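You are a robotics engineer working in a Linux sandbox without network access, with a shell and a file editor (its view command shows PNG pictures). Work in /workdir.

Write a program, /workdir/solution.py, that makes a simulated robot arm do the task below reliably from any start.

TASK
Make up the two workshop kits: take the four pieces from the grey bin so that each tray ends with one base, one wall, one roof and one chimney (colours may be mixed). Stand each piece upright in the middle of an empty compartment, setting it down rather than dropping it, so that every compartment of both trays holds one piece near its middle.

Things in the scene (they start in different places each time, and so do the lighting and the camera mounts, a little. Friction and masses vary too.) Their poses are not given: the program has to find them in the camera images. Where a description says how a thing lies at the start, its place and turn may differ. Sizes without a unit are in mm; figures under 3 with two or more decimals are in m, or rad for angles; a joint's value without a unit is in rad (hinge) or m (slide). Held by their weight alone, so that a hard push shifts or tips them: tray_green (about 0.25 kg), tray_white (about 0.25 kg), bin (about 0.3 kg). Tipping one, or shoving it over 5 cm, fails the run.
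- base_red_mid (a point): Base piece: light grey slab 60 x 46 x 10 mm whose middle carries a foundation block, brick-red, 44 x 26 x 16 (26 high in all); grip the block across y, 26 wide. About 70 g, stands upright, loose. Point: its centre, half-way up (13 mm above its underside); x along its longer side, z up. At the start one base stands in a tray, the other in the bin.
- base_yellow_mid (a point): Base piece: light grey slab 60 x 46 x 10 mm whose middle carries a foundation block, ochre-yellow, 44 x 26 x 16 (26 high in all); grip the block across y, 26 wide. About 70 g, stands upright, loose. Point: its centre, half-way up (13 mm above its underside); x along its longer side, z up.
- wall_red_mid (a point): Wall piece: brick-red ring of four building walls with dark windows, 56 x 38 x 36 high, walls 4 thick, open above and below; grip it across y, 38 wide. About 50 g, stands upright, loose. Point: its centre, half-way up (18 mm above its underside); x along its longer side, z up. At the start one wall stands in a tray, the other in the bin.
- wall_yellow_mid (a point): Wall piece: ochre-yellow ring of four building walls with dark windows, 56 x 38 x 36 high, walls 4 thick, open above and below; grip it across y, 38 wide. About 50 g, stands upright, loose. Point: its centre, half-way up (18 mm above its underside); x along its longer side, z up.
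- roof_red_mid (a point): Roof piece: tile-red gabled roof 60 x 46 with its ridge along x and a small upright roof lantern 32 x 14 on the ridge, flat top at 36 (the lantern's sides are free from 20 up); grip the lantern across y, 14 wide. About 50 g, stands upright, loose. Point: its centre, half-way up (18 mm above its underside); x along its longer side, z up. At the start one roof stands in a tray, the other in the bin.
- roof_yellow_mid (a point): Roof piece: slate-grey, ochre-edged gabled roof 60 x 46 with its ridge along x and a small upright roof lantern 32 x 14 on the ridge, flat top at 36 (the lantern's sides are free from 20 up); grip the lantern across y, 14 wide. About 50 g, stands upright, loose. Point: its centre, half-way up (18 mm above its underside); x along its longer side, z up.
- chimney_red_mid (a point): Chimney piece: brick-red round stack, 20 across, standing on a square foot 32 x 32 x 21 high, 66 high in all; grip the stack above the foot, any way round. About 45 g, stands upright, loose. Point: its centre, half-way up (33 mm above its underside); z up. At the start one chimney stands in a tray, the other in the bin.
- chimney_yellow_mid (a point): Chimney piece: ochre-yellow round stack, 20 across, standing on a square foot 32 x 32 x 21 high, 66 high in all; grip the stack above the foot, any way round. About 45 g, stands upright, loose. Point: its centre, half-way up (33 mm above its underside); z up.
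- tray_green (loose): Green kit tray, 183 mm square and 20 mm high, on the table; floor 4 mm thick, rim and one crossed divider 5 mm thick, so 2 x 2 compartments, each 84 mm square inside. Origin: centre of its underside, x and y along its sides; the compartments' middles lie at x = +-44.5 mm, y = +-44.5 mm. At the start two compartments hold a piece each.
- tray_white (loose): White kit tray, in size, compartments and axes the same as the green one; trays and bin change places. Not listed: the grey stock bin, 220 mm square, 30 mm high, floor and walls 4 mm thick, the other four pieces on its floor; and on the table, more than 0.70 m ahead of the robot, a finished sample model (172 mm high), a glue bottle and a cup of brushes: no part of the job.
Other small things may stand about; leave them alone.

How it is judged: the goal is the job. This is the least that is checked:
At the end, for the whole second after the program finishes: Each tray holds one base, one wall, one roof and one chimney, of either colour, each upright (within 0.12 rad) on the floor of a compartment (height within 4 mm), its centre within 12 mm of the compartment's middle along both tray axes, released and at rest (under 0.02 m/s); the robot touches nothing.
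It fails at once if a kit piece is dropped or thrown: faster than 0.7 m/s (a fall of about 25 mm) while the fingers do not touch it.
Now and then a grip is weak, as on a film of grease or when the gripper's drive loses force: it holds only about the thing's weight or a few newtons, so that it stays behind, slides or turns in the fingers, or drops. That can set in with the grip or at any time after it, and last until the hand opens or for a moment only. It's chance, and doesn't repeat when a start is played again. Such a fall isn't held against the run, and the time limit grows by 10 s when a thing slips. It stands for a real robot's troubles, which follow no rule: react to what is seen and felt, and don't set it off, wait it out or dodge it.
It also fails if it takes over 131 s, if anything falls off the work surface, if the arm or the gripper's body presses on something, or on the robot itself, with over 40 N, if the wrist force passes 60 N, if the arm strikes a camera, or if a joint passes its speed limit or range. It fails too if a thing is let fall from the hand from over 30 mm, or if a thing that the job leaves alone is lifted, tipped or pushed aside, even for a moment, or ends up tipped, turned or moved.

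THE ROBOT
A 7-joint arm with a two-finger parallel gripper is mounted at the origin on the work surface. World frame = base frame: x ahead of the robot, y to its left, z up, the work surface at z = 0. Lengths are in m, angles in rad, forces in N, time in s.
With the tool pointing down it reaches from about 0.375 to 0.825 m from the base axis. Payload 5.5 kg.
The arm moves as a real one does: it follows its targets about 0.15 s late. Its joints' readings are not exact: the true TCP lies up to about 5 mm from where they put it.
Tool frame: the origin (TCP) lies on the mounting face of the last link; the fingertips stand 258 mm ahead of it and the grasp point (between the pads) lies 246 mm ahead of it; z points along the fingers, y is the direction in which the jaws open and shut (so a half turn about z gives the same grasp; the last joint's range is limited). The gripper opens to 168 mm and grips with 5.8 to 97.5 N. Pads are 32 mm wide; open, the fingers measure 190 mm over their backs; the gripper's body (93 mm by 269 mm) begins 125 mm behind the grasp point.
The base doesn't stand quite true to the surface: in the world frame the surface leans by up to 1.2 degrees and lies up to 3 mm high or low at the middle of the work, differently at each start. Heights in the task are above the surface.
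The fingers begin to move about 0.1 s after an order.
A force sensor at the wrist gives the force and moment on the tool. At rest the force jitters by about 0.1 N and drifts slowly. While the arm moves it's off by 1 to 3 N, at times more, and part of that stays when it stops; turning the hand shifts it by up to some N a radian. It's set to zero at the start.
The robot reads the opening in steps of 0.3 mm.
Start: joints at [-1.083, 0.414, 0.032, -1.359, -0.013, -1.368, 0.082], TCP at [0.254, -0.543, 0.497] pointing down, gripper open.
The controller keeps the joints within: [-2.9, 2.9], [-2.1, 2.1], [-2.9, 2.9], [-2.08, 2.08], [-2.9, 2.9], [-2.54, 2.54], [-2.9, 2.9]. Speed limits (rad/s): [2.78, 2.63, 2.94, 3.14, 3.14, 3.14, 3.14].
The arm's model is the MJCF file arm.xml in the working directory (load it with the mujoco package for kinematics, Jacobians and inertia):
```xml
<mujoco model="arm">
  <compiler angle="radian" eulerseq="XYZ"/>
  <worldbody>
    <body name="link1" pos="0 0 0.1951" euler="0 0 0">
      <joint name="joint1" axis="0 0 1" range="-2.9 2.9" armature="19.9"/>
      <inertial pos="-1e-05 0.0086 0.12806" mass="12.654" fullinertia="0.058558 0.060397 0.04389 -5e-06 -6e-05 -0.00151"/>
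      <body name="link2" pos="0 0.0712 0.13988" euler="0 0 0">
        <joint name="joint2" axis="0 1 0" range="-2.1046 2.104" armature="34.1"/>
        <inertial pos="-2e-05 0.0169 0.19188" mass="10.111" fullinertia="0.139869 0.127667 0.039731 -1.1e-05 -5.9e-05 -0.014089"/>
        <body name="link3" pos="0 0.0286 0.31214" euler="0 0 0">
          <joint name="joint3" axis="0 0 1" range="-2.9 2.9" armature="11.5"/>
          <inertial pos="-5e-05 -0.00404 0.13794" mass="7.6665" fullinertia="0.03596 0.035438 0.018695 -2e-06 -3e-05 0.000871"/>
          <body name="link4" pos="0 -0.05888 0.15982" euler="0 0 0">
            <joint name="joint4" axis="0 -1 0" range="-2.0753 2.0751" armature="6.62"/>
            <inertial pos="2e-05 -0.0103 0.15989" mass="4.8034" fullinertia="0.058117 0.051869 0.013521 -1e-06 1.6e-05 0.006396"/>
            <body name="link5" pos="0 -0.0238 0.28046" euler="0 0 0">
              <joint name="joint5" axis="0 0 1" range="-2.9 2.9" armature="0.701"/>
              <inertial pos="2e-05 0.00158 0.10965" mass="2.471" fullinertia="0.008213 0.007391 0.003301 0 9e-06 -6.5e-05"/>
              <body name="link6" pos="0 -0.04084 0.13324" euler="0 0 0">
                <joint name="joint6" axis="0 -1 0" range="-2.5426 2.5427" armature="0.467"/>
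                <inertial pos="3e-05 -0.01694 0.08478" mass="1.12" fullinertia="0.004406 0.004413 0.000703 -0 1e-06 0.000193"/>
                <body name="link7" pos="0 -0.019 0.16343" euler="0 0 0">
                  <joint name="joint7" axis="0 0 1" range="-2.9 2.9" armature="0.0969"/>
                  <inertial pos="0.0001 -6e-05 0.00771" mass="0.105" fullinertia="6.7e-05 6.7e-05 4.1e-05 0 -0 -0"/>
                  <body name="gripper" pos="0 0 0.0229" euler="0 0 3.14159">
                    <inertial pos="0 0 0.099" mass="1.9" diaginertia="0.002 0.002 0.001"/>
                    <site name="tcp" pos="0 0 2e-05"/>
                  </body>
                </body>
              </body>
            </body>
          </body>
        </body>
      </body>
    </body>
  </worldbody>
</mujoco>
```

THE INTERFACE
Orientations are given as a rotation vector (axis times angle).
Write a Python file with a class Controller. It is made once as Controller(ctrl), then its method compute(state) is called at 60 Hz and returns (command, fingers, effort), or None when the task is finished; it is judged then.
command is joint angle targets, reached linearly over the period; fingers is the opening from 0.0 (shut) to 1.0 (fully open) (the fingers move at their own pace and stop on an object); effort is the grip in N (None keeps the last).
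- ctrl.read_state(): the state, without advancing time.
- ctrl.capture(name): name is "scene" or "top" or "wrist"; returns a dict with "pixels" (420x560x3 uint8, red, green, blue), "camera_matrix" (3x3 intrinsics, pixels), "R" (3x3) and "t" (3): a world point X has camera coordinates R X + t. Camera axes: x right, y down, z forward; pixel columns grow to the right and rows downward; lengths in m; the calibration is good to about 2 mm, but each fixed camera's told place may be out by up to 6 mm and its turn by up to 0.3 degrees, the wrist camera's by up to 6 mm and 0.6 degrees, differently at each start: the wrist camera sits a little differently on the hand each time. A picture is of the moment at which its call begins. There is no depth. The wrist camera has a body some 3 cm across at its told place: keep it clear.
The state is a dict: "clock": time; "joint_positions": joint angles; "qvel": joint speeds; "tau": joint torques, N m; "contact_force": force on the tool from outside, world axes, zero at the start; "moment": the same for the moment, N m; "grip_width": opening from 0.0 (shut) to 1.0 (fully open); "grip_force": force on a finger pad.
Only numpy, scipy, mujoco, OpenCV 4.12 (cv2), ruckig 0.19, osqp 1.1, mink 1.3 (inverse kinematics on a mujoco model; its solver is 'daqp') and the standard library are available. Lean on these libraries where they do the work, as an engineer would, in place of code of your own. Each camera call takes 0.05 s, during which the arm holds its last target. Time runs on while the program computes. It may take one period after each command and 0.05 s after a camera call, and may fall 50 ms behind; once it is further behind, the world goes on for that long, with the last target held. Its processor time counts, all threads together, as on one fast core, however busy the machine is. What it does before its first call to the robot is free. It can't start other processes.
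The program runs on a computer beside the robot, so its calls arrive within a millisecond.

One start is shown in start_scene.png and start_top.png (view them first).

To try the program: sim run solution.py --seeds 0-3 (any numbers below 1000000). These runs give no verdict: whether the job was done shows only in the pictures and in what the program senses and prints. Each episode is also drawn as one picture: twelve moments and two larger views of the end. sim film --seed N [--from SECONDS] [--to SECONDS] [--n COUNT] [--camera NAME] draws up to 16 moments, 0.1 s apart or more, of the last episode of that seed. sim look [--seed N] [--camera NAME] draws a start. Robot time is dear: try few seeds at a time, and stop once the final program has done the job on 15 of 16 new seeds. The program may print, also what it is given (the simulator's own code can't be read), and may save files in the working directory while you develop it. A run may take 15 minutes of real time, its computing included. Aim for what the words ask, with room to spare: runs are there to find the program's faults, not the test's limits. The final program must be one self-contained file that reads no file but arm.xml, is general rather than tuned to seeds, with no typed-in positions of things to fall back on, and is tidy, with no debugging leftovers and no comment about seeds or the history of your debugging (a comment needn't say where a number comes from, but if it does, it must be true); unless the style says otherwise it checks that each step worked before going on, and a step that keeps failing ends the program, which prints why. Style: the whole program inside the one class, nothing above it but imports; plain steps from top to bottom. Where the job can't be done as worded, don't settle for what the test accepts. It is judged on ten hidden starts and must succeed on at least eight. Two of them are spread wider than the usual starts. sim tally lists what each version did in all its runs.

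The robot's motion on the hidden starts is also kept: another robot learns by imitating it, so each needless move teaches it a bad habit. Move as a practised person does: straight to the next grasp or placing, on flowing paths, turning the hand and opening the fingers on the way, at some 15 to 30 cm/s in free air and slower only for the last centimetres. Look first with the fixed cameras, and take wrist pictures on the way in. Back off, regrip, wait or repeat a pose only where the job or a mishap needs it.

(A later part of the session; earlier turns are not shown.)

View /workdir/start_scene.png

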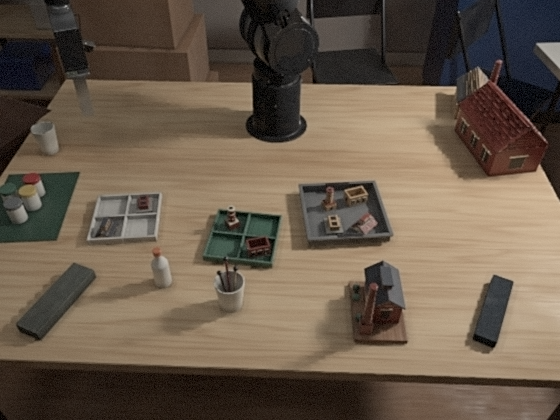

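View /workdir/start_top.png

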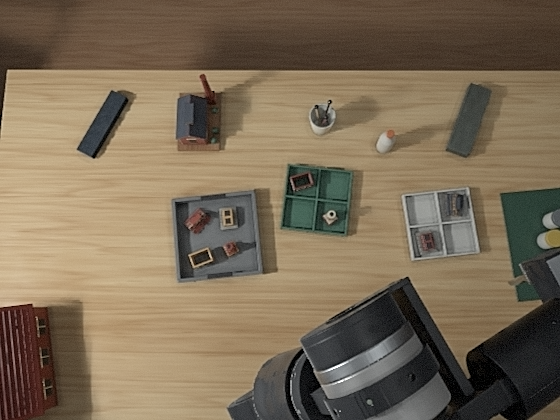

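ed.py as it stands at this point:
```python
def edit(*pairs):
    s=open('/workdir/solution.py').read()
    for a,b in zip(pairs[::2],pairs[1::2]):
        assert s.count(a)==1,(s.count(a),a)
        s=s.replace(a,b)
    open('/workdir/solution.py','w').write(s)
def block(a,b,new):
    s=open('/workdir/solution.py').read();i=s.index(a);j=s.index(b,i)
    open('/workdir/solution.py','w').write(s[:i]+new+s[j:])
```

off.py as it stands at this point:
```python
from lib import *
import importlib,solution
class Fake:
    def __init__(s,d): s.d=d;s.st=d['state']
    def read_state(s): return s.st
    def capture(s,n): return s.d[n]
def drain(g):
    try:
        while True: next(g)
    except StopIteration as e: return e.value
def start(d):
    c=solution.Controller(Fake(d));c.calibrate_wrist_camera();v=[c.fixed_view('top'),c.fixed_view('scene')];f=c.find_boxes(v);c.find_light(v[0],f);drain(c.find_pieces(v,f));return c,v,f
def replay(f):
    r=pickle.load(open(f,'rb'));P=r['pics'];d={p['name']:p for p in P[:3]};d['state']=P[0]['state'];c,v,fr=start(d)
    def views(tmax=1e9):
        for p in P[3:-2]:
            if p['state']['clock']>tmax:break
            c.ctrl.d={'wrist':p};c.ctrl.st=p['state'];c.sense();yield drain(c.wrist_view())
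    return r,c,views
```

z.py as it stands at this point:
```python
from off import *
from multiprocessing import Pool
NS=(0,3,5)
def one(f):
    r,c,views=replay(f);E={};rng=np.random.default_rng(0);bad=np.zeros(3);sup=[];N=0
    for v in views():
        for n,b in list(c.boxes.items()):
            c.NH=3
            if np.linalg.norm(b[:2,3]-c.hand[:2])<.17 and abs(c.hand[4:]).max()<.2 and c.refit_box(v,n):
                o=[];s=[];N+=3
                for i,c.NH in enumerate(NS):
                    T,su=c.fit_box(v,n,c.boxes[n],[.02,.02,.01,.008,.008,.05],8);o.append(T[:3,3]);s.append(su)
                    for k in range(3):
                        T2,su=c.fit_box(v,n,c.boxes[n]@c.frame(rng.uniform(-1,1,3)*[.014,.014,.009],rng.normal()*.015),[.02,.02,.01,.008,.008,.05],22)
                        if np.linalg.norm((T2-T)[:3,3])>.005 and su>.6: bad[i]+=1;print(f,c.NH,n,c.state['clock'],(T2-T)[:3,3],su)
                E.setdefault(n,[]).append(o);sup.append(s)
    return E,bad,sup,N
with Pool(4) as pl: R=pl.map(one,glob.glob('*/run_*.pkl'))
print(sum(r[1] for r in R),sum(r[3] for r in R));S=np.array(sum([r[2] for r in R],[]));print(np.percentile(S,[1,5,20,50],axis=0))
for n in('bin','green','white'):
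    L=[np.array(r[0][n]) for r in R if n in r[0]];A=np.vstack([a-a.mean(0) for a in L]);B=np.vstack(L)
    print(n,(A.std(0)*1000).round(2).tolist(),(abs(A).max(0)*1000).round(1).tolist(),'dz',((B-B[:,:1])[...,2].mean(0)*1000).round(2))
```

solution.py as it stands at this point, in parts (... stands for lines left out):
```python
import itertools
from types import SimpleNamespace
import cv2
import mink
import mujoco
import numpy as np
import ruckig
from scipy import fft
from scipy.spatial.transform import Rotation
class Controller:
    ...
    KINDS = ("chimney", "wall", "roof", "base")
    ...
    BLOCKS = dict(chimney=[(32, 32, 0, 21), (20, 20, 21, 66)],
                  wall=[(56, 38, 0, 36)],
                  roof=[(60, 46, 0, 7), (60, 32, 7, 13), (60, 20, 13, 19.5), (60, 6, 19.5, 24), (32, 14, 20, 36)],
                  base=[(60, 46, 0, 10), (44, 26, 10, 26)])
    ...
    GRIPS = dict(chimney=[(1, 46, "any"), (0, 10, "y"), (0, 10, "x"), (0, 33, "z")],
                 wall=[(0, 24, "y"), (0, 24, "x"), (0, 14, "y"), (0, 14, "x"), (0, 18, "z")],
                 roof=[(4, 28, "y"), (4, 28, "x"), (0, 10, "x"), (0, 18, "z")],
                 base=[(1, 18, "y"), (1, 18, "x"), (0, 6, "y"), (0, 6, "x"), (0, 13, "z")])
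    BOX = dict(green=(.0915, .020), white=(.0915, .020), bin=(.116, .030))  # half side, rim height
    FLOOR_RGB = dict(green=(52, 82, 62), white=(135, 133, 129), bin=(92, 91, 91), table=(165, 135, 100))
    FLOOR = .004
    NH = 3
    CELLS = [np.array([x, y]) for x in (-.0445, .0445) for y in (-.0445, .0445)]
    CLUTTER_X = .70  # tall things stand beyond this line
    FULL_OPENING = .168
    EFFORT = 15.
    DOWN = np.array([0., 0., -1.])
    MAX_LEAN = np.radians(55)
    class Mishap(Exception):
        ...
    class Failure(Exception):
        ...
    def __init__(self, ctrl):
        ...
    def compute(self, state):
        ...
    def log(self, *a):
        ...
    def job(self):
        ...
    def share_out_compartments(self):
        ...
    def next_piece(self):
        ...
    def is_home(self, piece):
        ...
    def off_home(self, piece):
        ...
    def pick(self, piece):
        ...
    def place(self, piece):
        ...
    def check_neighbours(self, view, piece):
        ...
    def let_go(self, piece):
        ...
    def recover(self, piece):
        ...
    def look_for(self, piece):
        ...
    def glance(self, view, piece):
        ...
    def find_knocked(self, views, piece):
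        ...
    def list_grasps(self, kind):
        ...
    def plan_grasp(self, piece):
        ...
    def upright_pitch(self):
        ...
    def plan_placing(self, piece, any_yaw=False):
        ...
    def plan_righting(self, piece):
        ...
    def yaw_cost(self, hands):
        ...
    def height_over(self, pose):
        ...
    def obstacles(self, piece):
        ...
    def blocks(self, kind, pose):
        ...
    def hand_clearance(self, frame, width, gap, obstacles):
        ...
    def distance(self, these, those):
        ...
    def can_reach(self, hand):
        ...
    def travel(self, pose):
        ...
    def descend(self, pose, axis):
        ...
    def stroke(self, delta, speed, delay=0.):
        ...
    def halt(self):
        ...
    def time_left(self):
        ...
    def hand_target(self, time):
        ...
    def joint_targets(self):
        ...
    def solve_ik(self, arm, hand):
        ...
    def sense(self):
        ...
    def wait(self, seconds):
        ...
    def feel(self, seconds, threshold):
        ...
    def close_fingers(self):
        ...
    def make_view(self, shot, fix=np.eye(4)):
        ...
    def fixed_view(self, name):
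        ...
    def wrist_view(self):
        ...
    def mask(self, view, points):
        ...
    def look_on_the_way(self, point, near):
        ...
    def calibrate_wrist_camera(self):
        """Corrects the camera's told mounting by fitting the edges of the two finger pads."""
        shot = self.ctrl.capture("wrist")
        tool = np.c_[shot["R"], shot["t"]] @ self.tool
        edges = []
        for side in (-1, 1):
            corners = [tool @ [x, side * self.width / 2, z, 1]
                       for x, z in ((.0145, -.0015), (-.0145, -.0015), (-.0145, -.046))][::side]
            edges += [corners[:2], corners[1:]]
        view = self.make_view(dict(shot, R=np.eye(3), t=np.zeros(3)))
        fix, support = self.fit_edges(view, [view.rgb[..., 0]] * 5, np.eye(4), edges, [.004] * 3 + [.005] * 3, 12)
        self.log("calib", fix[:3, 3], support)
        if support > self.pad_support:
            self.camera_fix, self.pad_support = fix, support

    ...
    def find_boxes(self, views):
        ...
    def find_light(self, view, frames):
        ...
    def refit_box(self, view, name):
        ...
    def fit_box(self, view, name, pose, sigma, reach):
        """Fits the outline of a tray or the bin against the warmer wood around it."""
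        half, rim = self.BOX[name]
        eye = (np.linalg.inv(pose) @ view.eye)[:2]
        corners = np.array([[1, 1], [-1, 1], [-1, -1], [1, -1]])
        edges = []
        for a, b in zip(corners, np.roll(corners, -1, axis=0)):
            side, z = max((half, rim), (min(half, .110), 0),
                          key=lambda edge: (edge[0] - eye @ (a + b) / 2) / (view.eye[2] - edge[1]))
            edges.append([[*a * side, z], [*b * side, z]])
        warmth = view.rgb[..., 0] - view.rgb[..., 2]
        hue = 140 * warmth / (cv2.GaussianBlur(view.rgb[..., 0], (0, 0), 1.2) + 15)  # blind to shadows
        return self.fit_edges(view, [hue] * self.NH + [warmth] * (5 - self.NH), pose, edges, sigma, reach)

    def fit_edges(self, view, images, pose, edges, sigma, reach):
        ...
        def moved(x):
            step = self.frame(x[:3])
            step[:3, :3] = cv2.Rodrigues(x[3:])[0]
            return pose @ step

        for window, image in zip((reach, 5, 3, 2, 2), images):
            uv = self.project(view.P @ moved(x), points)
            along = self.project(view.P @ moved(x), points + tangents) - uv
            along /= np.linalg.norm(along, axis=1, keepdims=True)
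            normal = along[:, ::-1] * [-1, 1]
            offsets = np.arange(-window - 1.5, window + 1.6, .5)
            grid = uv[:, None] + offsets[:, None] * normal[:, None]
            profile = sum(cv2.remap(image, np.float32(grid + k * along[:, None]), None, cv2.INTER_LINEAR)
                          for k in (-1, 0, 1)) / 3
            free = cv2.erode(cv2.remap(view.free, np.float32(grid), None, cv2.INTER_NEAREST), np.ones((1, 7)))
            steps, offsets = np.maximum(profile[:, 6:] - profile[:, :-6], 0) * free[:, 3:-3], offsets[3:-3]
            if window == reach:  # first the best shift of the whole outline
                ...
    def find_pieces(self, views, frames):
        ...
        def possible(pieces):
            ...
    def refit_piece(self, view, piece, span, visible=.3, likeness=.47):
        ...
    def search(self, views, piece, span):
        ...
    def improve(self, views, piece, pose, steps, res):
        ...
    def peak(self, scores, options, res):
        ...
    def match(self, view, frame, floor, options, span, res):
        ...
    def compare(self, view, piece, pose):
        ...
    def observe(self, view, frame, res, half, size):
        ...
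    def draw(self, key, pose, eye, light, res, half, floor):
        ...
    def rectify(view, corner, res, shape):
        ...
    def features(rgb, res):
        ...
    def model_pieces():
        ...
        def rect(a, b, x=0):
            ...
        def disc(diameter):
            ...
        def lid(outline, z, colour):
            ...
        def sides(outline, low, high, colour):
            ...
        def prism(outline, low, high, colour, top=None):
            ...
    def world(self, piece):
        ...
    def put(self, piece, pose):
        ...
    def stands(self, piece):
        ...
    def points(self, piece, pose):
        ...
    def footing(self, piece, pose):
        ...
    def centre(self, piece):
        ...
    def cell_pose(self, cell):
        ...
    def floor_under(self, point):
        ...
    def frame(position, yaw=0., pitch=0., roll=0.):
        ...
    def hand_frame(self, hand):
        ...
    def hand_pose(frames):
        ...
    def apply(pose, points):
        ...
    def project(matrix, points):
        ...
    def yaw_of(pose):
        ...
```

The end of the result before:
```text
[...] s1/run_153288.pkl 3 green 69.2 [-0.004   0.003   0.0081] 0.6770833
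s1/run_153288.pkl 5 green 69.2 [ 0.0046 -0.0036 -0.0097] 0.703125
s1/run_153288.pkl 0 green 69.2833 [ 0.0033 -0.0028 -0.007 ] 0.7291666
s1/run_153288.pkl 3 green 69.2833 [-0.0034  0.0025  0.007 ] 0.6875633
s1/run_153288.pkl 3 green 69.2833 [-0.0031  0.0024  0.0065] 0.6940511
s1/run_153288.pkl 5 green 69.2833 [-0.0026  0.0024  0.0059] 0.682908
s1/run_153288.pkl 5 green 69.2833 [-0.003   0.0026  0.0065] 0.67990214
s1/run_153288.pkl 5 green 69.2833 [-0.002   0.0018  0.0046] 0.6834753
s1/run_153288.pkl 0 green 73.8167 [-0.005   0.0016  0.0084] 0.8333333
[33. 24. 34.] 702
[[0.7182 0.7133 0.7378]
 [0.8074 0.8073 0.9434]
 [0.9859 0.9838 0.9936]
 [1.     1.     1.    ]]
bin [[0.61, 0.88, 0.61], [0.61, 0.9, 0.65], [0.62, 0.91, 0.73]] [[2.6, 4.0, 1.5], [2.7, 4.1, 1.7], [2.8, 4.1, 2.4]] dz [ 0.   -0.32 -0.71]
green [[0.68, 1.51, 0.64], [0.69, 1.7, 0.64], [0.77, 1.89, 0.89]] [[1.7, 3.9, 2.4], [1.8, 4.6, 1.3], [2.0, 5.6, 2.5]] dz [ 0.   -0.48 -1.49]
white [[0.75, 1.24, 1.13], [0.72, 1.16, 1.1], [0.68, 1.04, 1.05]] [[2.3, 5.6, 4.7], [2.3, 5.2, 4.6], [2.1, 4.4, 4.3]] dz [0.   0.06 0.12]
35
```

```bash
cd /workdir; python - <<'E'
from ed import *
block('            if window == reach:  #','            else:\n                peak','''            if window == reach:  # first the best shift and growth of the whole outline
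                moves = np.mgrid[-reach:reach + 1:2, -reach:reach + 1:2, -4:5:2].reshape(3, -1).T
                errors = moves @ np.c_[normal, np.ones(len(points))].T
                columns = np.clip(np.rint(2 * (errors + reach)).astype(int), 0, len(offsets) - 1)
                votes = cv2.dilate(np.minimum(steps / 25, 1), np.ones((1, 5)))[rows, columns]
                best = np.argmax(votes.sum(axis=1) - .02 * np.linalg.norm(moves, axis=1))
                error, strength = errors[best], votes[best] * (votes[best] > .3)
''')
E
export OMP_NUM_THREADS=1 OPENBLAS_NUM_THREADS=1; sed -i 's/NS=(0,3,5)/NS=(2,3,4)/' z.py; python z.py | tail -40
```

```text
s1/run_153288.pkl 3 green 69.2 [-0.004   0.003   0.0081] 0.6770833
s1/run_153288.pkl 4 green 69.2 [ 0.0046 -0.0037 -0.0096] 0.703125
s1/run_153288.pkl 2 green 69.2833 [ 0.0034 -0.0026 -0.007 ] 0.7291666
s1/run_153288.pkl 3 green 69.2833 [-0.0034  0.0026  0.007 ] 0.6857704
s1/run_153288.pkl 3 green 69.2833 [-0.0031  0.0024  0.0065] 0.6927513
s1/run_153288.pkl 4 green 69.2833 [-0.0029  0.0022  0.0059] 0.683668
s1/run_153288.pkl 4 green 69.2833 [-0.0031  0.0023  0.0065] 0.6802702
s1/run_153288.pkl 4 green 69.2833 [-0.0022  0.0017  0.0046] 0.68637365
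data/run_283263.pkl 3 green 18.3833 [ 0.0009 -0.0043  0.0095] 0.9047619
s1/run_527461.pkl 2 green 11.0167 [-0.0023 -0.0028  0.0084] 1.0330477
s1/run_527461.pkl 2 green 11.0167 [-0.0024 -0.0029  0.0087] 1.0335832
s1/run_527461.pkl 2 green 11.0167 [-0.0024 -0.0029  0.0088] 1.0337837
s1/run_527461.pkl 3 green 11.0167 [-0.0024 -0.0029  0.0086] 1.0346639
s1/run_527461.pkl 3 green 11.0167 [-0.0025 -0.0032  0.0091] 1.0065044
s1/run_527461.pkl 4 green 11.0167 [-0.0026 -0.0032  0.0093] 1.058407
s1/run_527461.pkl 4 green 11.0167 [-0.0023 -0.0028  0.0081] 1.018801
s1/run_722336.pkl 2 green 16.325 [-0.0036  0.002  -0.0088] 0.7552083
s1/run_722336.pkl 2 green 16.325 [-0.0037  0.0022 -0.0092] 0.7552083
s1/run_722336.pkl 2 green 16.325 [-0.0021  0.0011 -0.0052] 0.7552083
s1/run_722336.pkl 3 green 16.325 [ 0.0033 -0.0019  0.008 ] 0.7552083
s1/run_722336.pkl 4 green 16.325 [ 0.0025 -0.0015  0.0066] 0.7552083
s1/run_722336.pkl 4 green 16.325 [ 0.003  -0.0015  0.0068] 0.7552083
s1/run_722336.pkl 3 green 48.4083 [ 0.0059 -0.0008  0.0095] 0.84444445
data/run_791677.pkl 3 bin 23.1833 [ 0.0002  0.0047 -0.0057] 0.87052834
s1/run_959181.pkl 2 bin 32.1167 [ 0.0017 -0.0002 -0.0085] 0.9056604
data/run_052209.pkl 3 white 14.05 [-0.0045 -0.0008  0.0093] 0.8982345
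data/run_441993.pkl 4 green 18.375 [-0.0049  0.0019 -0.0086] 0.9285714
s1/run_725156.pkl 2 green 8.4167 [ 0.0009 -0.0015  0.0075] 0.7291666
s1/run_725156.pkl 3 green 8.4167 [ 0.0008 -0.0016  0.0069] 0.7291666
s1/run_725156.pkl 3 green 8.4167 [ 0.0009 -0.0013  0.0076] 0.7291666
s1/run_725156.pkl 4 green 8.4167 [ 0.0007 -0.0011  0.006 ] 0.7291666
s1/run_725156.pkl 4 green 8.4167 [ 0.0006 -0.0013  0.0057] 0.7291666
[10. 13. 15.] 702
[[0.718  0.7162 0.7001]
 [0.8077 0.8072 0.8074]
 [0.9809 0.9809 0.9809]
 [1.     1.     1.    ]]
bin [[1.16, 1.03, 0.62], [1.16, 1.03, 0.64], [1.16, 1.03, 0.66]] [[7.1, 5.0, 1.7], [7.0, 5.0, 1.6], [7.0, 5.0, 1.7]] dz [ 0.   -0.17 -0.27]
green [[0.69, 2.31, 0.64], [0.68, 2.35, 0.65], [0.68, 2.38, 0.71]] [[1.7, 7.5, 1.5], [1.7, 7.5, 1.4], [1.8, 7.5, 2.0]] dz [ 0.   -0.24 -0.44]
white [[0.77, 1.34, 1.14], [0.75, 1.31, 1.12], [0.75, 1.29, 1.1]] [[2.4, 5.2, 4.8], [2.2, 5.2, 4.6], [2.3, 5.1, 4.5]] dz [0.   0.02 0.04]
```

```bash
cd /workdir; cat > z2.py <<'E'
from off import *
from multiprocessing import Pool
def one(f):
    r,c,views=replay(f);E={};c.NH=2;out=[]
    for v in views():
        for n,b in list(c.boxes.items()):
            if np.linalg.norm(b[:2,3]-c.hand[:2])<.17 and abs(c.hand[4:]).max()<.2 and c.refit_box(v,n):
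                im=(v.rgb*(.7+.3*v.free[...,None])).astype(np.uint8)[:330];h,z=c.BOX[n]
                cv2.polylines(im,[c.project(v.P@c.boxes[n],np.array([[h,h,z],[-h,h,z],[-h,-h,z],[h,-h,z]])).round().astype(np.int32)],True,(255,0,0))
                E.setdefault(n,[]).append((c.boxes[n][:3,3],im,c.state['clock']))
    for n,l in E.items():
        m=np.median([x[0] for x in l],0)
        for p,im,t in l:
            if abs(p-m).max()>.0042: cv2.putText(im,'%s %s %.1f %s'%(f[-10:-4],n,t,((p-m)*1000).round()),(3,15),0,.6,(255,255,0));out.append(im)
    return out
with Pool(4) as pl: R=sum(pl.map(one,glob.glob('*/run_*.pkl')),[])
print(len(R));tile(R[:16],4)
E
export OMP_NUM_THREADS=1 OPENBLAS_NUM_THREADS=1; python z2.py
```

View /workdir/m.png

```text
9
```

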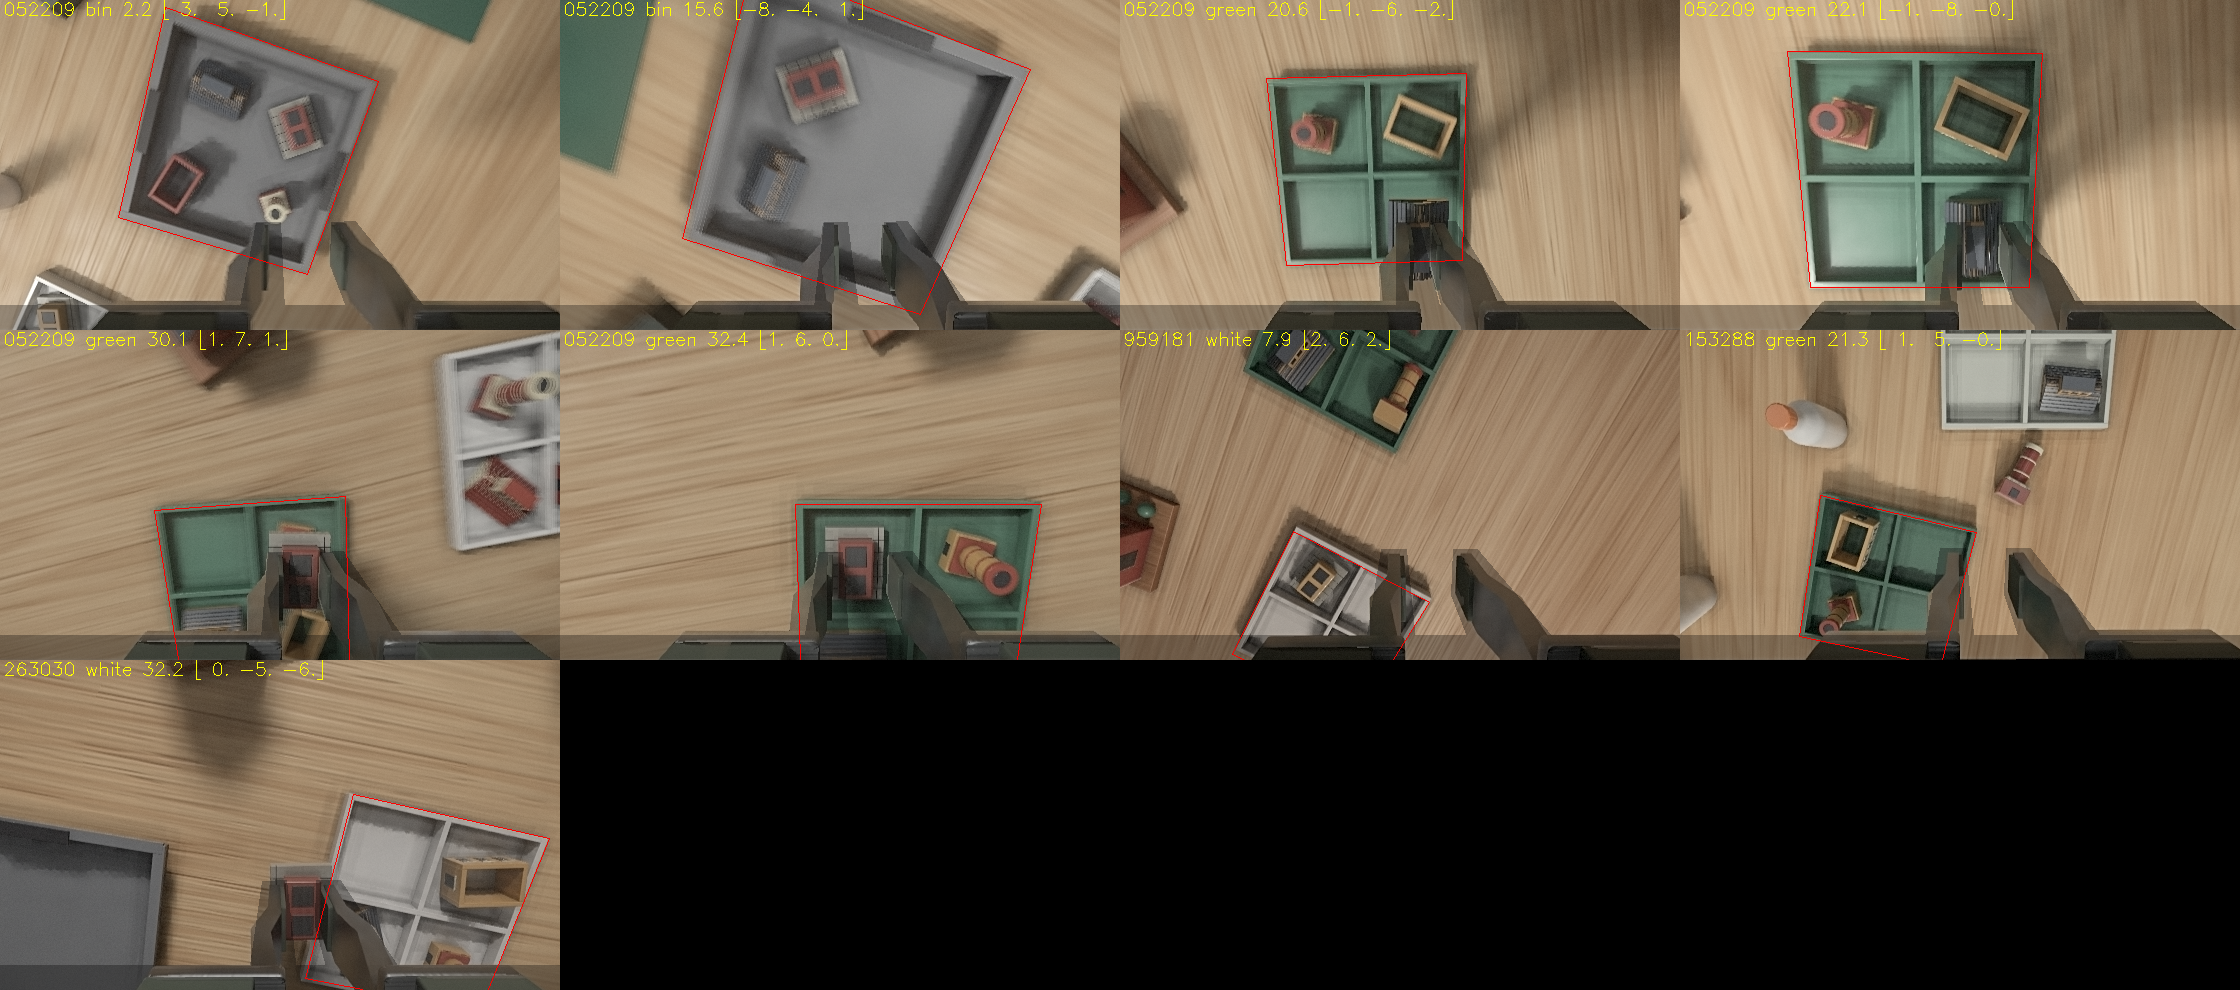

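```bash
cd /workdir; grep calib data/run_052209.txt; cat > z3.py <<'E'
from off import *
L=[];solution.Controller.log=lambda s,*a: L.append(a)
ims=[]
for i,d in enumerate(starts()):
    c=solution.Controller(Fake(d));c.calibrate_wrist_camera();a=L[-1]
    if a[2]<.99:
        print(i,a);v=drain(c.wrist_view());im=cv2.resize(v.rgb.astype(np.uint8)[200:320,130:480],None,fx=3,fy=3)
        for s in(-1,1): cv2.polylines(im,[((c.project(v.P@c.tool,np.array([[x,s*.084,z] for x,z in((.0145,-.0015),(-.0145,-.0015),(-.0145,-.046))]))-[130,200]+.5)*3).astype(np.int32)],False,(255,0,0))
        ims.append(im)
tile(ims,2)
E
python z3.py
```

View /workdir/m.png

```text
0.00 calib [-0.0045 -0.0006 -0.0032] 0.72
1.45 calib [-0.0042 -0.0003 -0.0025] 0.73
8 ('calib', array([-0.0011,  0.0005, -0.0009]), np.float32(0.9791667))
17 ('calib', array([-0.0011,  0.0037,  0.0001]), np.float32(0.91788214))
23 ('calib', array([0.0013, 0.0028, 0.0107]), np.float32(0.6882159))
26 ('calib', array([-0.0004, -0.0032, -0.0051]), np.float32(0.86173886))
29 ('calib', array([ 0.0015, -0.0026, -0.0022]), np.float32(0.98657656))
```

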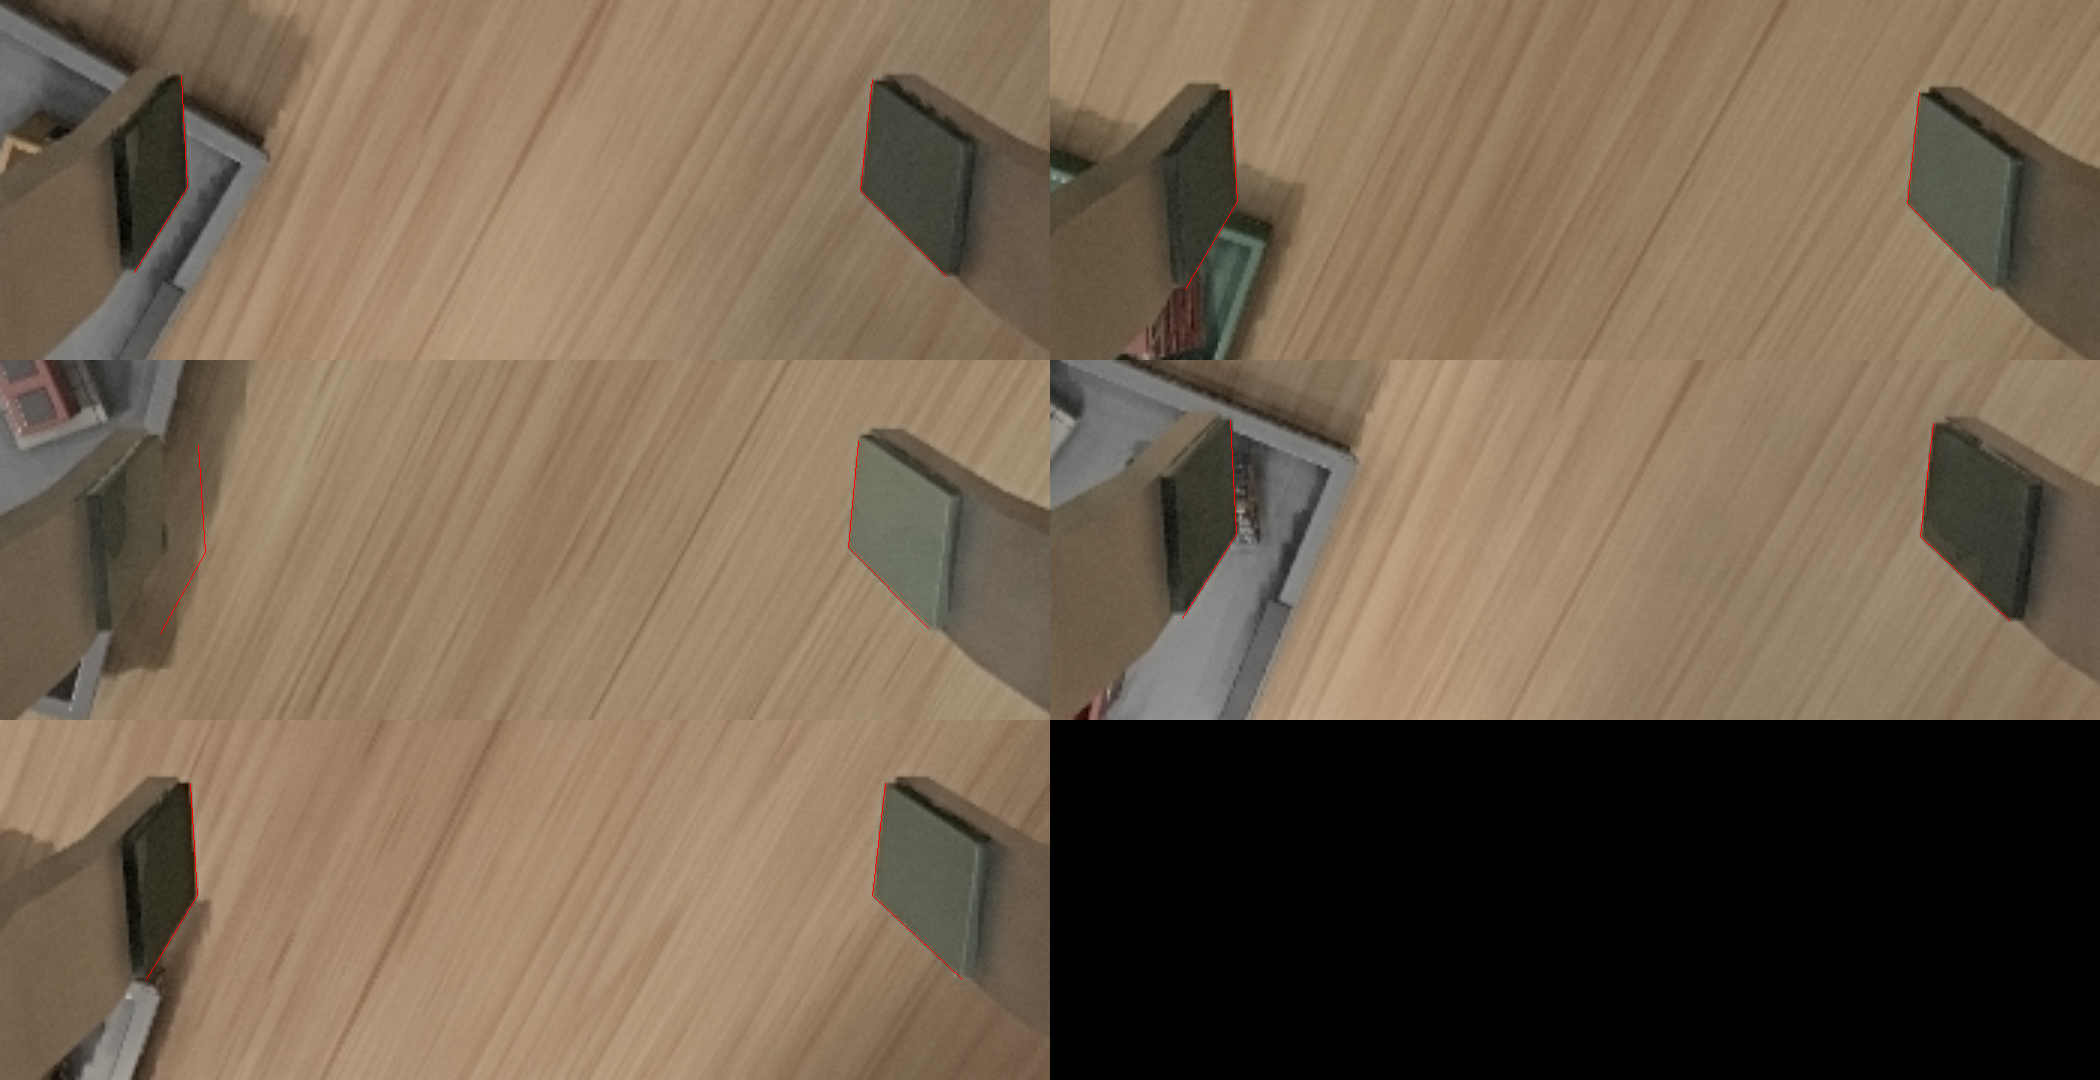

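```bash
cd /workdir; python - <<'E'
from ed import *
edit('''            corners = [tool @ [x, side * self.width / 2, z, 1]
                       for x, z in ((.0145, -.0015), (-.0145, -.0015), (-.0145, -.046))][::side]
            edges += [corners[:2], corners[1:]]
''','''            corners = [tool @ [x, side * (self.width / 2 + y), z, 1] for x, y, z in (
                (.0145, 0, -.0015), (-.0145, 0, -.0015), (-.0145, 0, -.046), (-.0145, self.TH, -.046), (.0145, self.TH, -.046))]
            edges += [corners[k:k + 2][::side] for k in self.KK]
''','[view.rgb[..., 0]] * 5','[view.rgb @ np.float32([1 + self.CG, -self.CG, 0])] * 5','    NH = 3\n','    NH = 2\n    TH = .003\n    KK = (0, 1, 3)\n    CG = 2\n')
E
cat > z3.py <<'E'
from off import *
L=[];solution.Controller.log=lambda s,*a: L.append(a)
c=solution.Controller(Fake(starts()[0]))
G=[[p for p in pics[2:10]] for pics,l in surveys()]+[[p for p in pickle.load(open('data/run_052209.pkl','rb'))['pics'] if p['name']=='wrist'][:2]]
S=[dict(d['wrist'],state=d['state']) for d in starts()]
def cal(p):
    c.ctrl.d={'wrist':p};c.ctrl.st=p['state'];c.sense();c.pad_support=0;c.calibrate_wrist_camera();x=np.array([.02,.04,.25,1]);return np.r_[(c.camera_fix@x-x)[:3]*1000,c.pad_support]
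for c.KK,c.CG,c.TH in(((0,1),0,0),((0,1),2,0),((0,1,3),0,.003),((0,1,3),2,.003),((0,1,3),4,.003),((0,1,3),2,.0025),((0,1,3),2,.0035)):
    R=[np.array([cal(p) for p in g]) for g in G];A=np.array([cal(p) for p in S])
    if c.CG==0 and c.TH==0:A0=A
    e=np.concatenate([abs(r-r[0])[:,:3].max(1) for r in R[:4]]);s=np.concatenate([r[:,3] for r in R[:4]]);k=np.argsort(-e)[:3]
    print(c.KK,c.CG,c.TH,'worst',e[k].round(1),s[k].round(2),'hard',R[4].round(1).tolist(),R[4][:,3].round(2),'shift',np.median(A-A0,0).round(2),np.sort(abs(A-A0)[:,:3].max(1))[-3:].round(1),'sup',np.sort(A[:,3])[[0,1,2,4,16]].round(2))
E
python z3.py
```

```text
(0, 1) 0 0 worst [12.4  7.2  5.8] [0.69 0.74 0.79] hard [[1.0, 2.9, 11.0, 0.7], [-4.8, -0.3, -2.4, 0.7]] [0.7  0.73] shift [0. 0. 0. 0.] [0. 0. 0.] sup [0.69 0.86 0.92 0.99 1.  ]
(0, 1) 2 0 worst [12.3 10.2  7.2] [0.7  0.67 0.73] hard [[1.1, 2.9, 11.2, 0.7], [-4.8, -0.2, -2.5, 0.7]] [0.73 0.71] shift [-0.01 -0.01 -0.02  0.  ] [0.2 0.2 5.3] sup [0.82 0.87 0.88 1.   1.  ]
(0, 1, 3) 0 0.003 worst [1.1 0.4 0.3] [0.73 0.97 0.97] hard [[-5.0, -0.3, -3.8, 0.8], [-4.9, 0.1, -3.8, 0.8]] [0.79 0.8 ] shift [ 0.09  0.01 -0.14 -0.01] [ 1.   4.1 14.4] sup [0.8  0.81 0.87 0.93 0.99]
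(0, 1, 3) 2 0.003 worst [1.6 0.4 0.3] [0.75 0.99 0.97] hard [[-5.0, -0.3, -3.8, 0.8], [-4.9, 0.2, -3.8, 0.8]] [0.83 0.8 ] shift [ 0.09  0.   -0.14  0.  ] [ 0.9  3.8 14.4] sup [0.82 0.87 0.88 0.93 1.  ]
(0, 1, 3) 4 0.003 worst [1.6 0.8 0.3] [0.74 0.81 0.97] hard [[-5.0, -0.2, -3.8, 0.9], [-4.9, 0.2, -3.8, 0.8]] [0.88 0.8 ] shift [ 0.06  0.   -0.14  0.  ] [ 0.7  3.5 14.5] sup [0.78 0.86 0.88 0.95 1.  ]
(0, 1, 3) 2 0.0025 worst [1.9 0.4 0.4] [0.73 0.99 0.78] hard [[-5.1, 0.0, -4.7, 0.8], [-5.1, 0.4, -4.8, 0.8]] [0.81 0.76] shift [ 0.04  0.19 -0.87 -0.01] [ 1.8  2.9 15.3] sup [0.82 0.86 0.87 0.91 0.99]
(0, 1, 3) 2 0.0035 worst [0.9 0.4 0.3] [0.72 0.98 0.67] hard [[-4.9, -0.4, -2.9, 0.9], [-4.8, -0.1, -2.8, 0.8]] [0.86 0.8 ] shift [ 0.16 -0.19  0.59  0.  ] [ 1.3  4.8 13.6] sup [0.81 0.88 0.88 0.93 1.  ]
```

```bash
cd /workdir; python - <<'E'
from ed import *
edit('    NH = 2\n    TH = .003\n    KK = (0, 1, 3)\n    CG = 2\n','','self.KK','(0, 1, 3)','(-.0145, self.TH, -.046), (.0145, self.TH, -.046)','(-.0145, .003, -.046), (.0145, .003, -.046)',
'np.float32([1 + self.CG, -self.CG, 0])','np.float32([3, -2, 0])','[hue] * self.NH + [warmth] * (5 - self.NH)','[hue] * 2 + [warmth] * 3')
E
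cat > z3.py <<'E'
from off import *
L=[];solution.Controller.log=lambda s,*a: L.append(a)
ims=[]
for i,d in enumerate(starts()):
    c=solution.Controller(Fake(d));c.calibrate_wrist_camera();a=L[-1]
    if a[2]<.95:
        print(i,a);v=drain(c.wrist_view());im=cv2.resize(v.rgb.astype(np.uint8)[200:320,130:480],None,fx=3,fy=3)
        for s in(-1,1): cv2.polylines(im,[((c.project(v.P@c.tool,np.array([[x,s*.084,z] for x,z in((.0145,-.0015),(-.0145,-.0015),(-.0145,-.046))]))-[130,200]+.5)*3).astype(np.int32)],False,(255,0,0))
        ims.append(im)
tile(ims,2)
E
python z3.py
```

View /workdir/m.png

```text
5 ('calib', array([ 0.0009, -0.0003, -0.0001]), np.float32(0.8194444))
17 ('calib', array([-0.0001,  0.0037, -0.0004]), np.float32(0.8798014))
23 ('calib', array([-0.0042, -0.0004, -0.0037]), np.float32(0.86672527))
26 ('calib', array([ 0.0003, -0.0034, -0.0048]), np.float32(0.93092537))
27 ('calib', array([-0.    , -0.0019, -0.0041]), np.float32(0.8958333))
```

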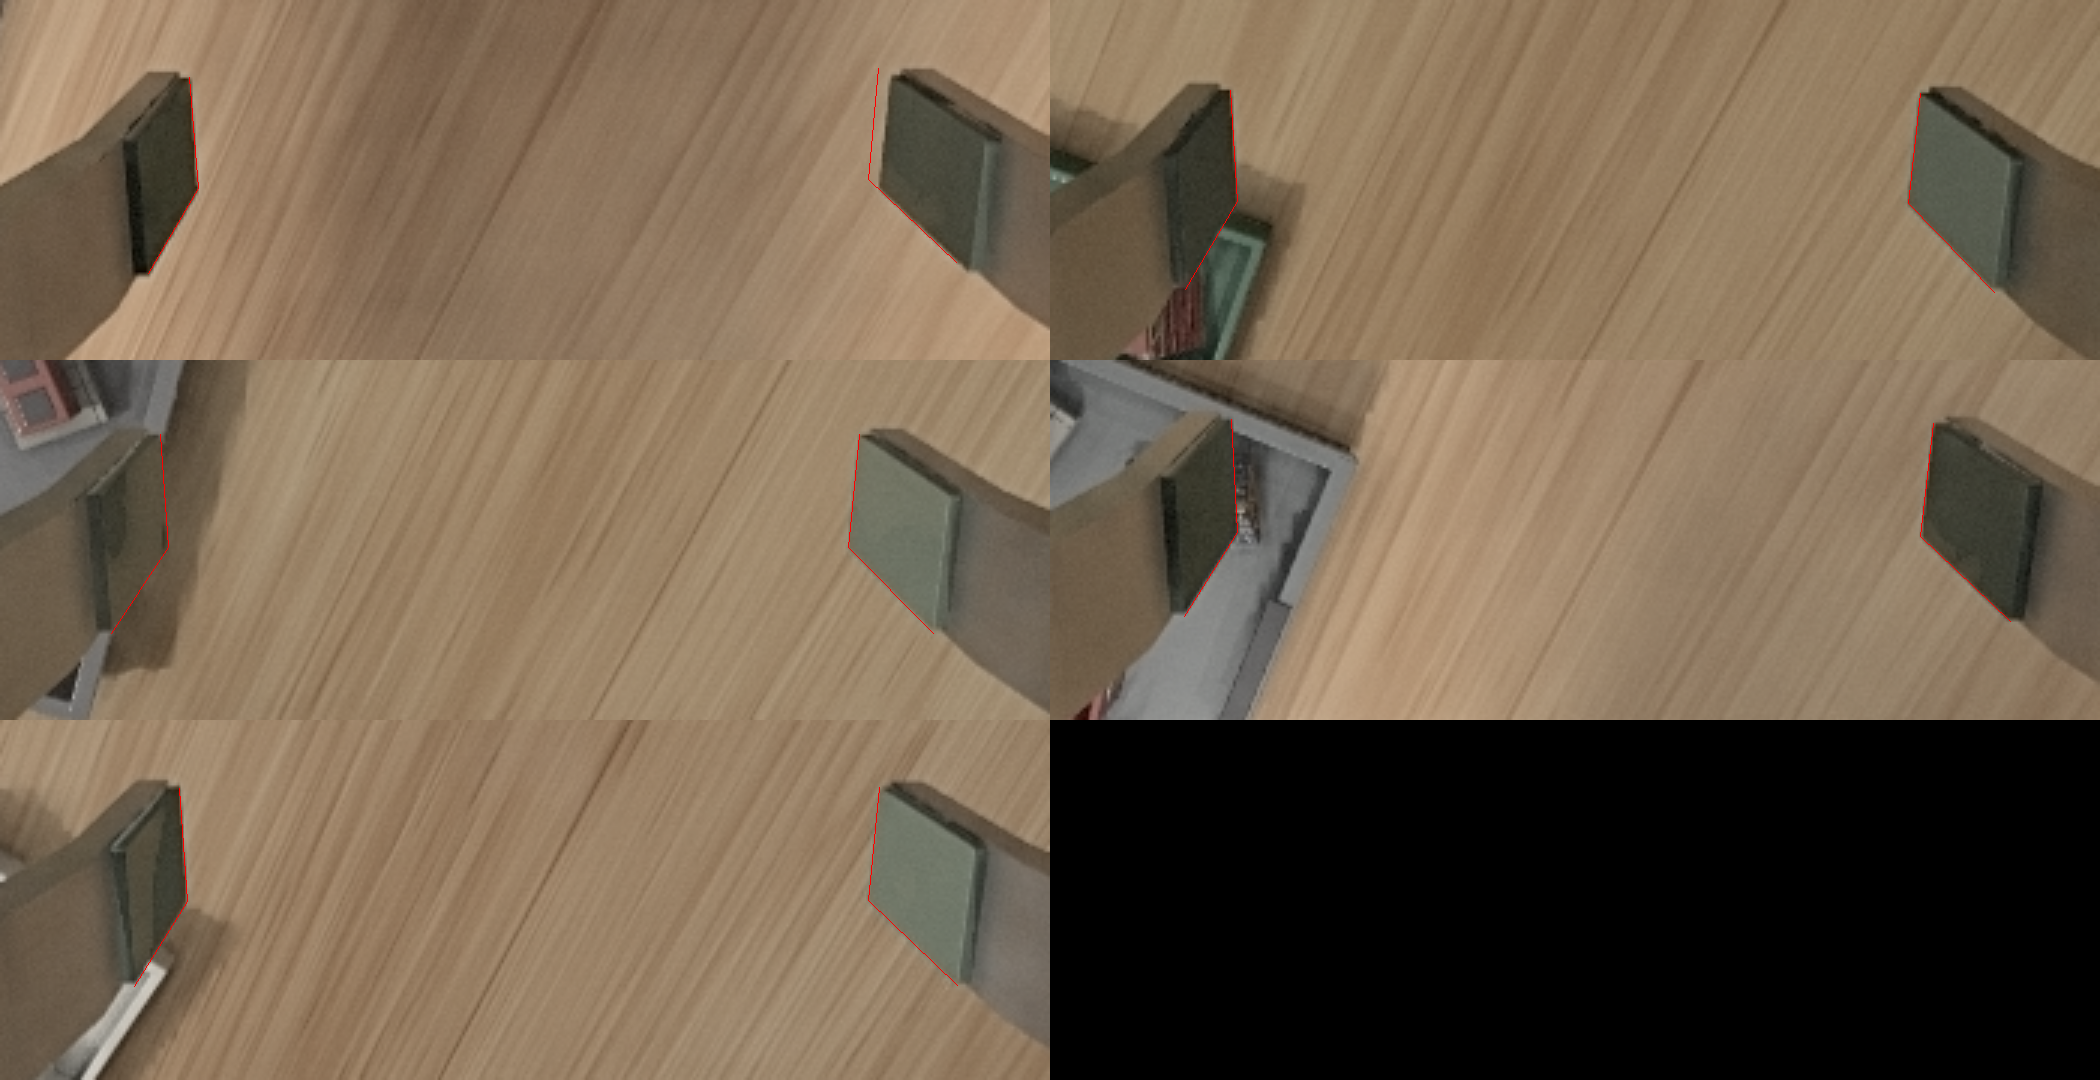

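```bash
cd /workdir; python - <<'E'
from ed import *
edit('''                errors = moves @ np.c_[normal, np.ones(len(points))].T
''','''                outwards = ((uv - uv.mean(axis=0)) * normal).sum(axis=1)
                errors = moves @ np.c_[normal, outwards / np.abs(outwards).max()].T
''','-4:5:2]','-4:5]')
E
python z3.py; export OMP_NUM_THREADS=1 OPENBLAS_NUM_THREADS=1; sed -i 's/NS=(2,3,4)/NS=(2,)/; s/bad=np.zeros(3)/bad=np.zeros(1)/' z.py; python z.py | tail -22; python z2.py
```

```text
17 ('calib', array([-0.    ,  0.0037, -0.0005]), np.float32(0.87100434))
23 ('calib', array([-0.0042, -0.0004, -0.0037]), np.float32(0.86670154))
26 ('calib', array([ 0.0003, -0.0034, -0.0048]), np.float32(0.930856))
27 ('calib', array([-0.    , -0.0019, -0.0041]), np.float32(0.8958333))
data/run_686274.pkl 2 bin 35.3 [-0.0006 -0.001   0.0072] 0.880206
data/run_686274.pkl 2 bin 35.3 [-0.0005 -0.0009  0.0071] 0.88012415
s1/run_527461.pkl 2 green 11.0167 [-0.0026 -0.0032  0.0094] 1.0322509
s1/run_527461.pkl 2 green 11.0167 [-0.0021 -0.0028  0.0081] 1.0339915
s1/run_527461.pkl 2 green 11.0167 [ 0.0014  0.0017 -0.0053] 1.0
s1/run_722336.pkl 2 green 16.325 [-0.0021  0.0013 -0.0053] 0.7552083
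s1/run_722336.pkl 2 green 48.4083 [ 0.0054 -0.0007  0.0086] 0.84444445
s1/run_153288.pkl 2 green 69.2 [-0.0027  0.0021  0.0055] 0.6815219
s1/run_153288.pkl 2 green 69.2 [ 0.0044 -0.0035 -0.0092] 0.703125
s1/run_153288.pkl 2 green 69.2833 [ 0.003  -0.0023 -0.0061] 0.703125
data/run_791677.pkl 2 bin 23.1833 [0.0004 0.0026 0.0068] 0.70373416
s1/run_725156.pkl 2 green 8.4167 [ 0.0012 -0.0019  0.0091] 0.7291666
[12.] 702
[[0.715 ]
 [0.8075]
 [0.9854]
 [1.    ]]
bin [[0.57, 0.87, 0.57]] [[2.8, 4.0, 1.6]] dz [0.]
green [[0.68, 1.65, 0.62]] [[1.7, 4.4, 1.5]] dz [0.]
white [[0.69, 1.21, 1.08]] [[2.3, 5.6, 4.7]] dz [0.]
4
```

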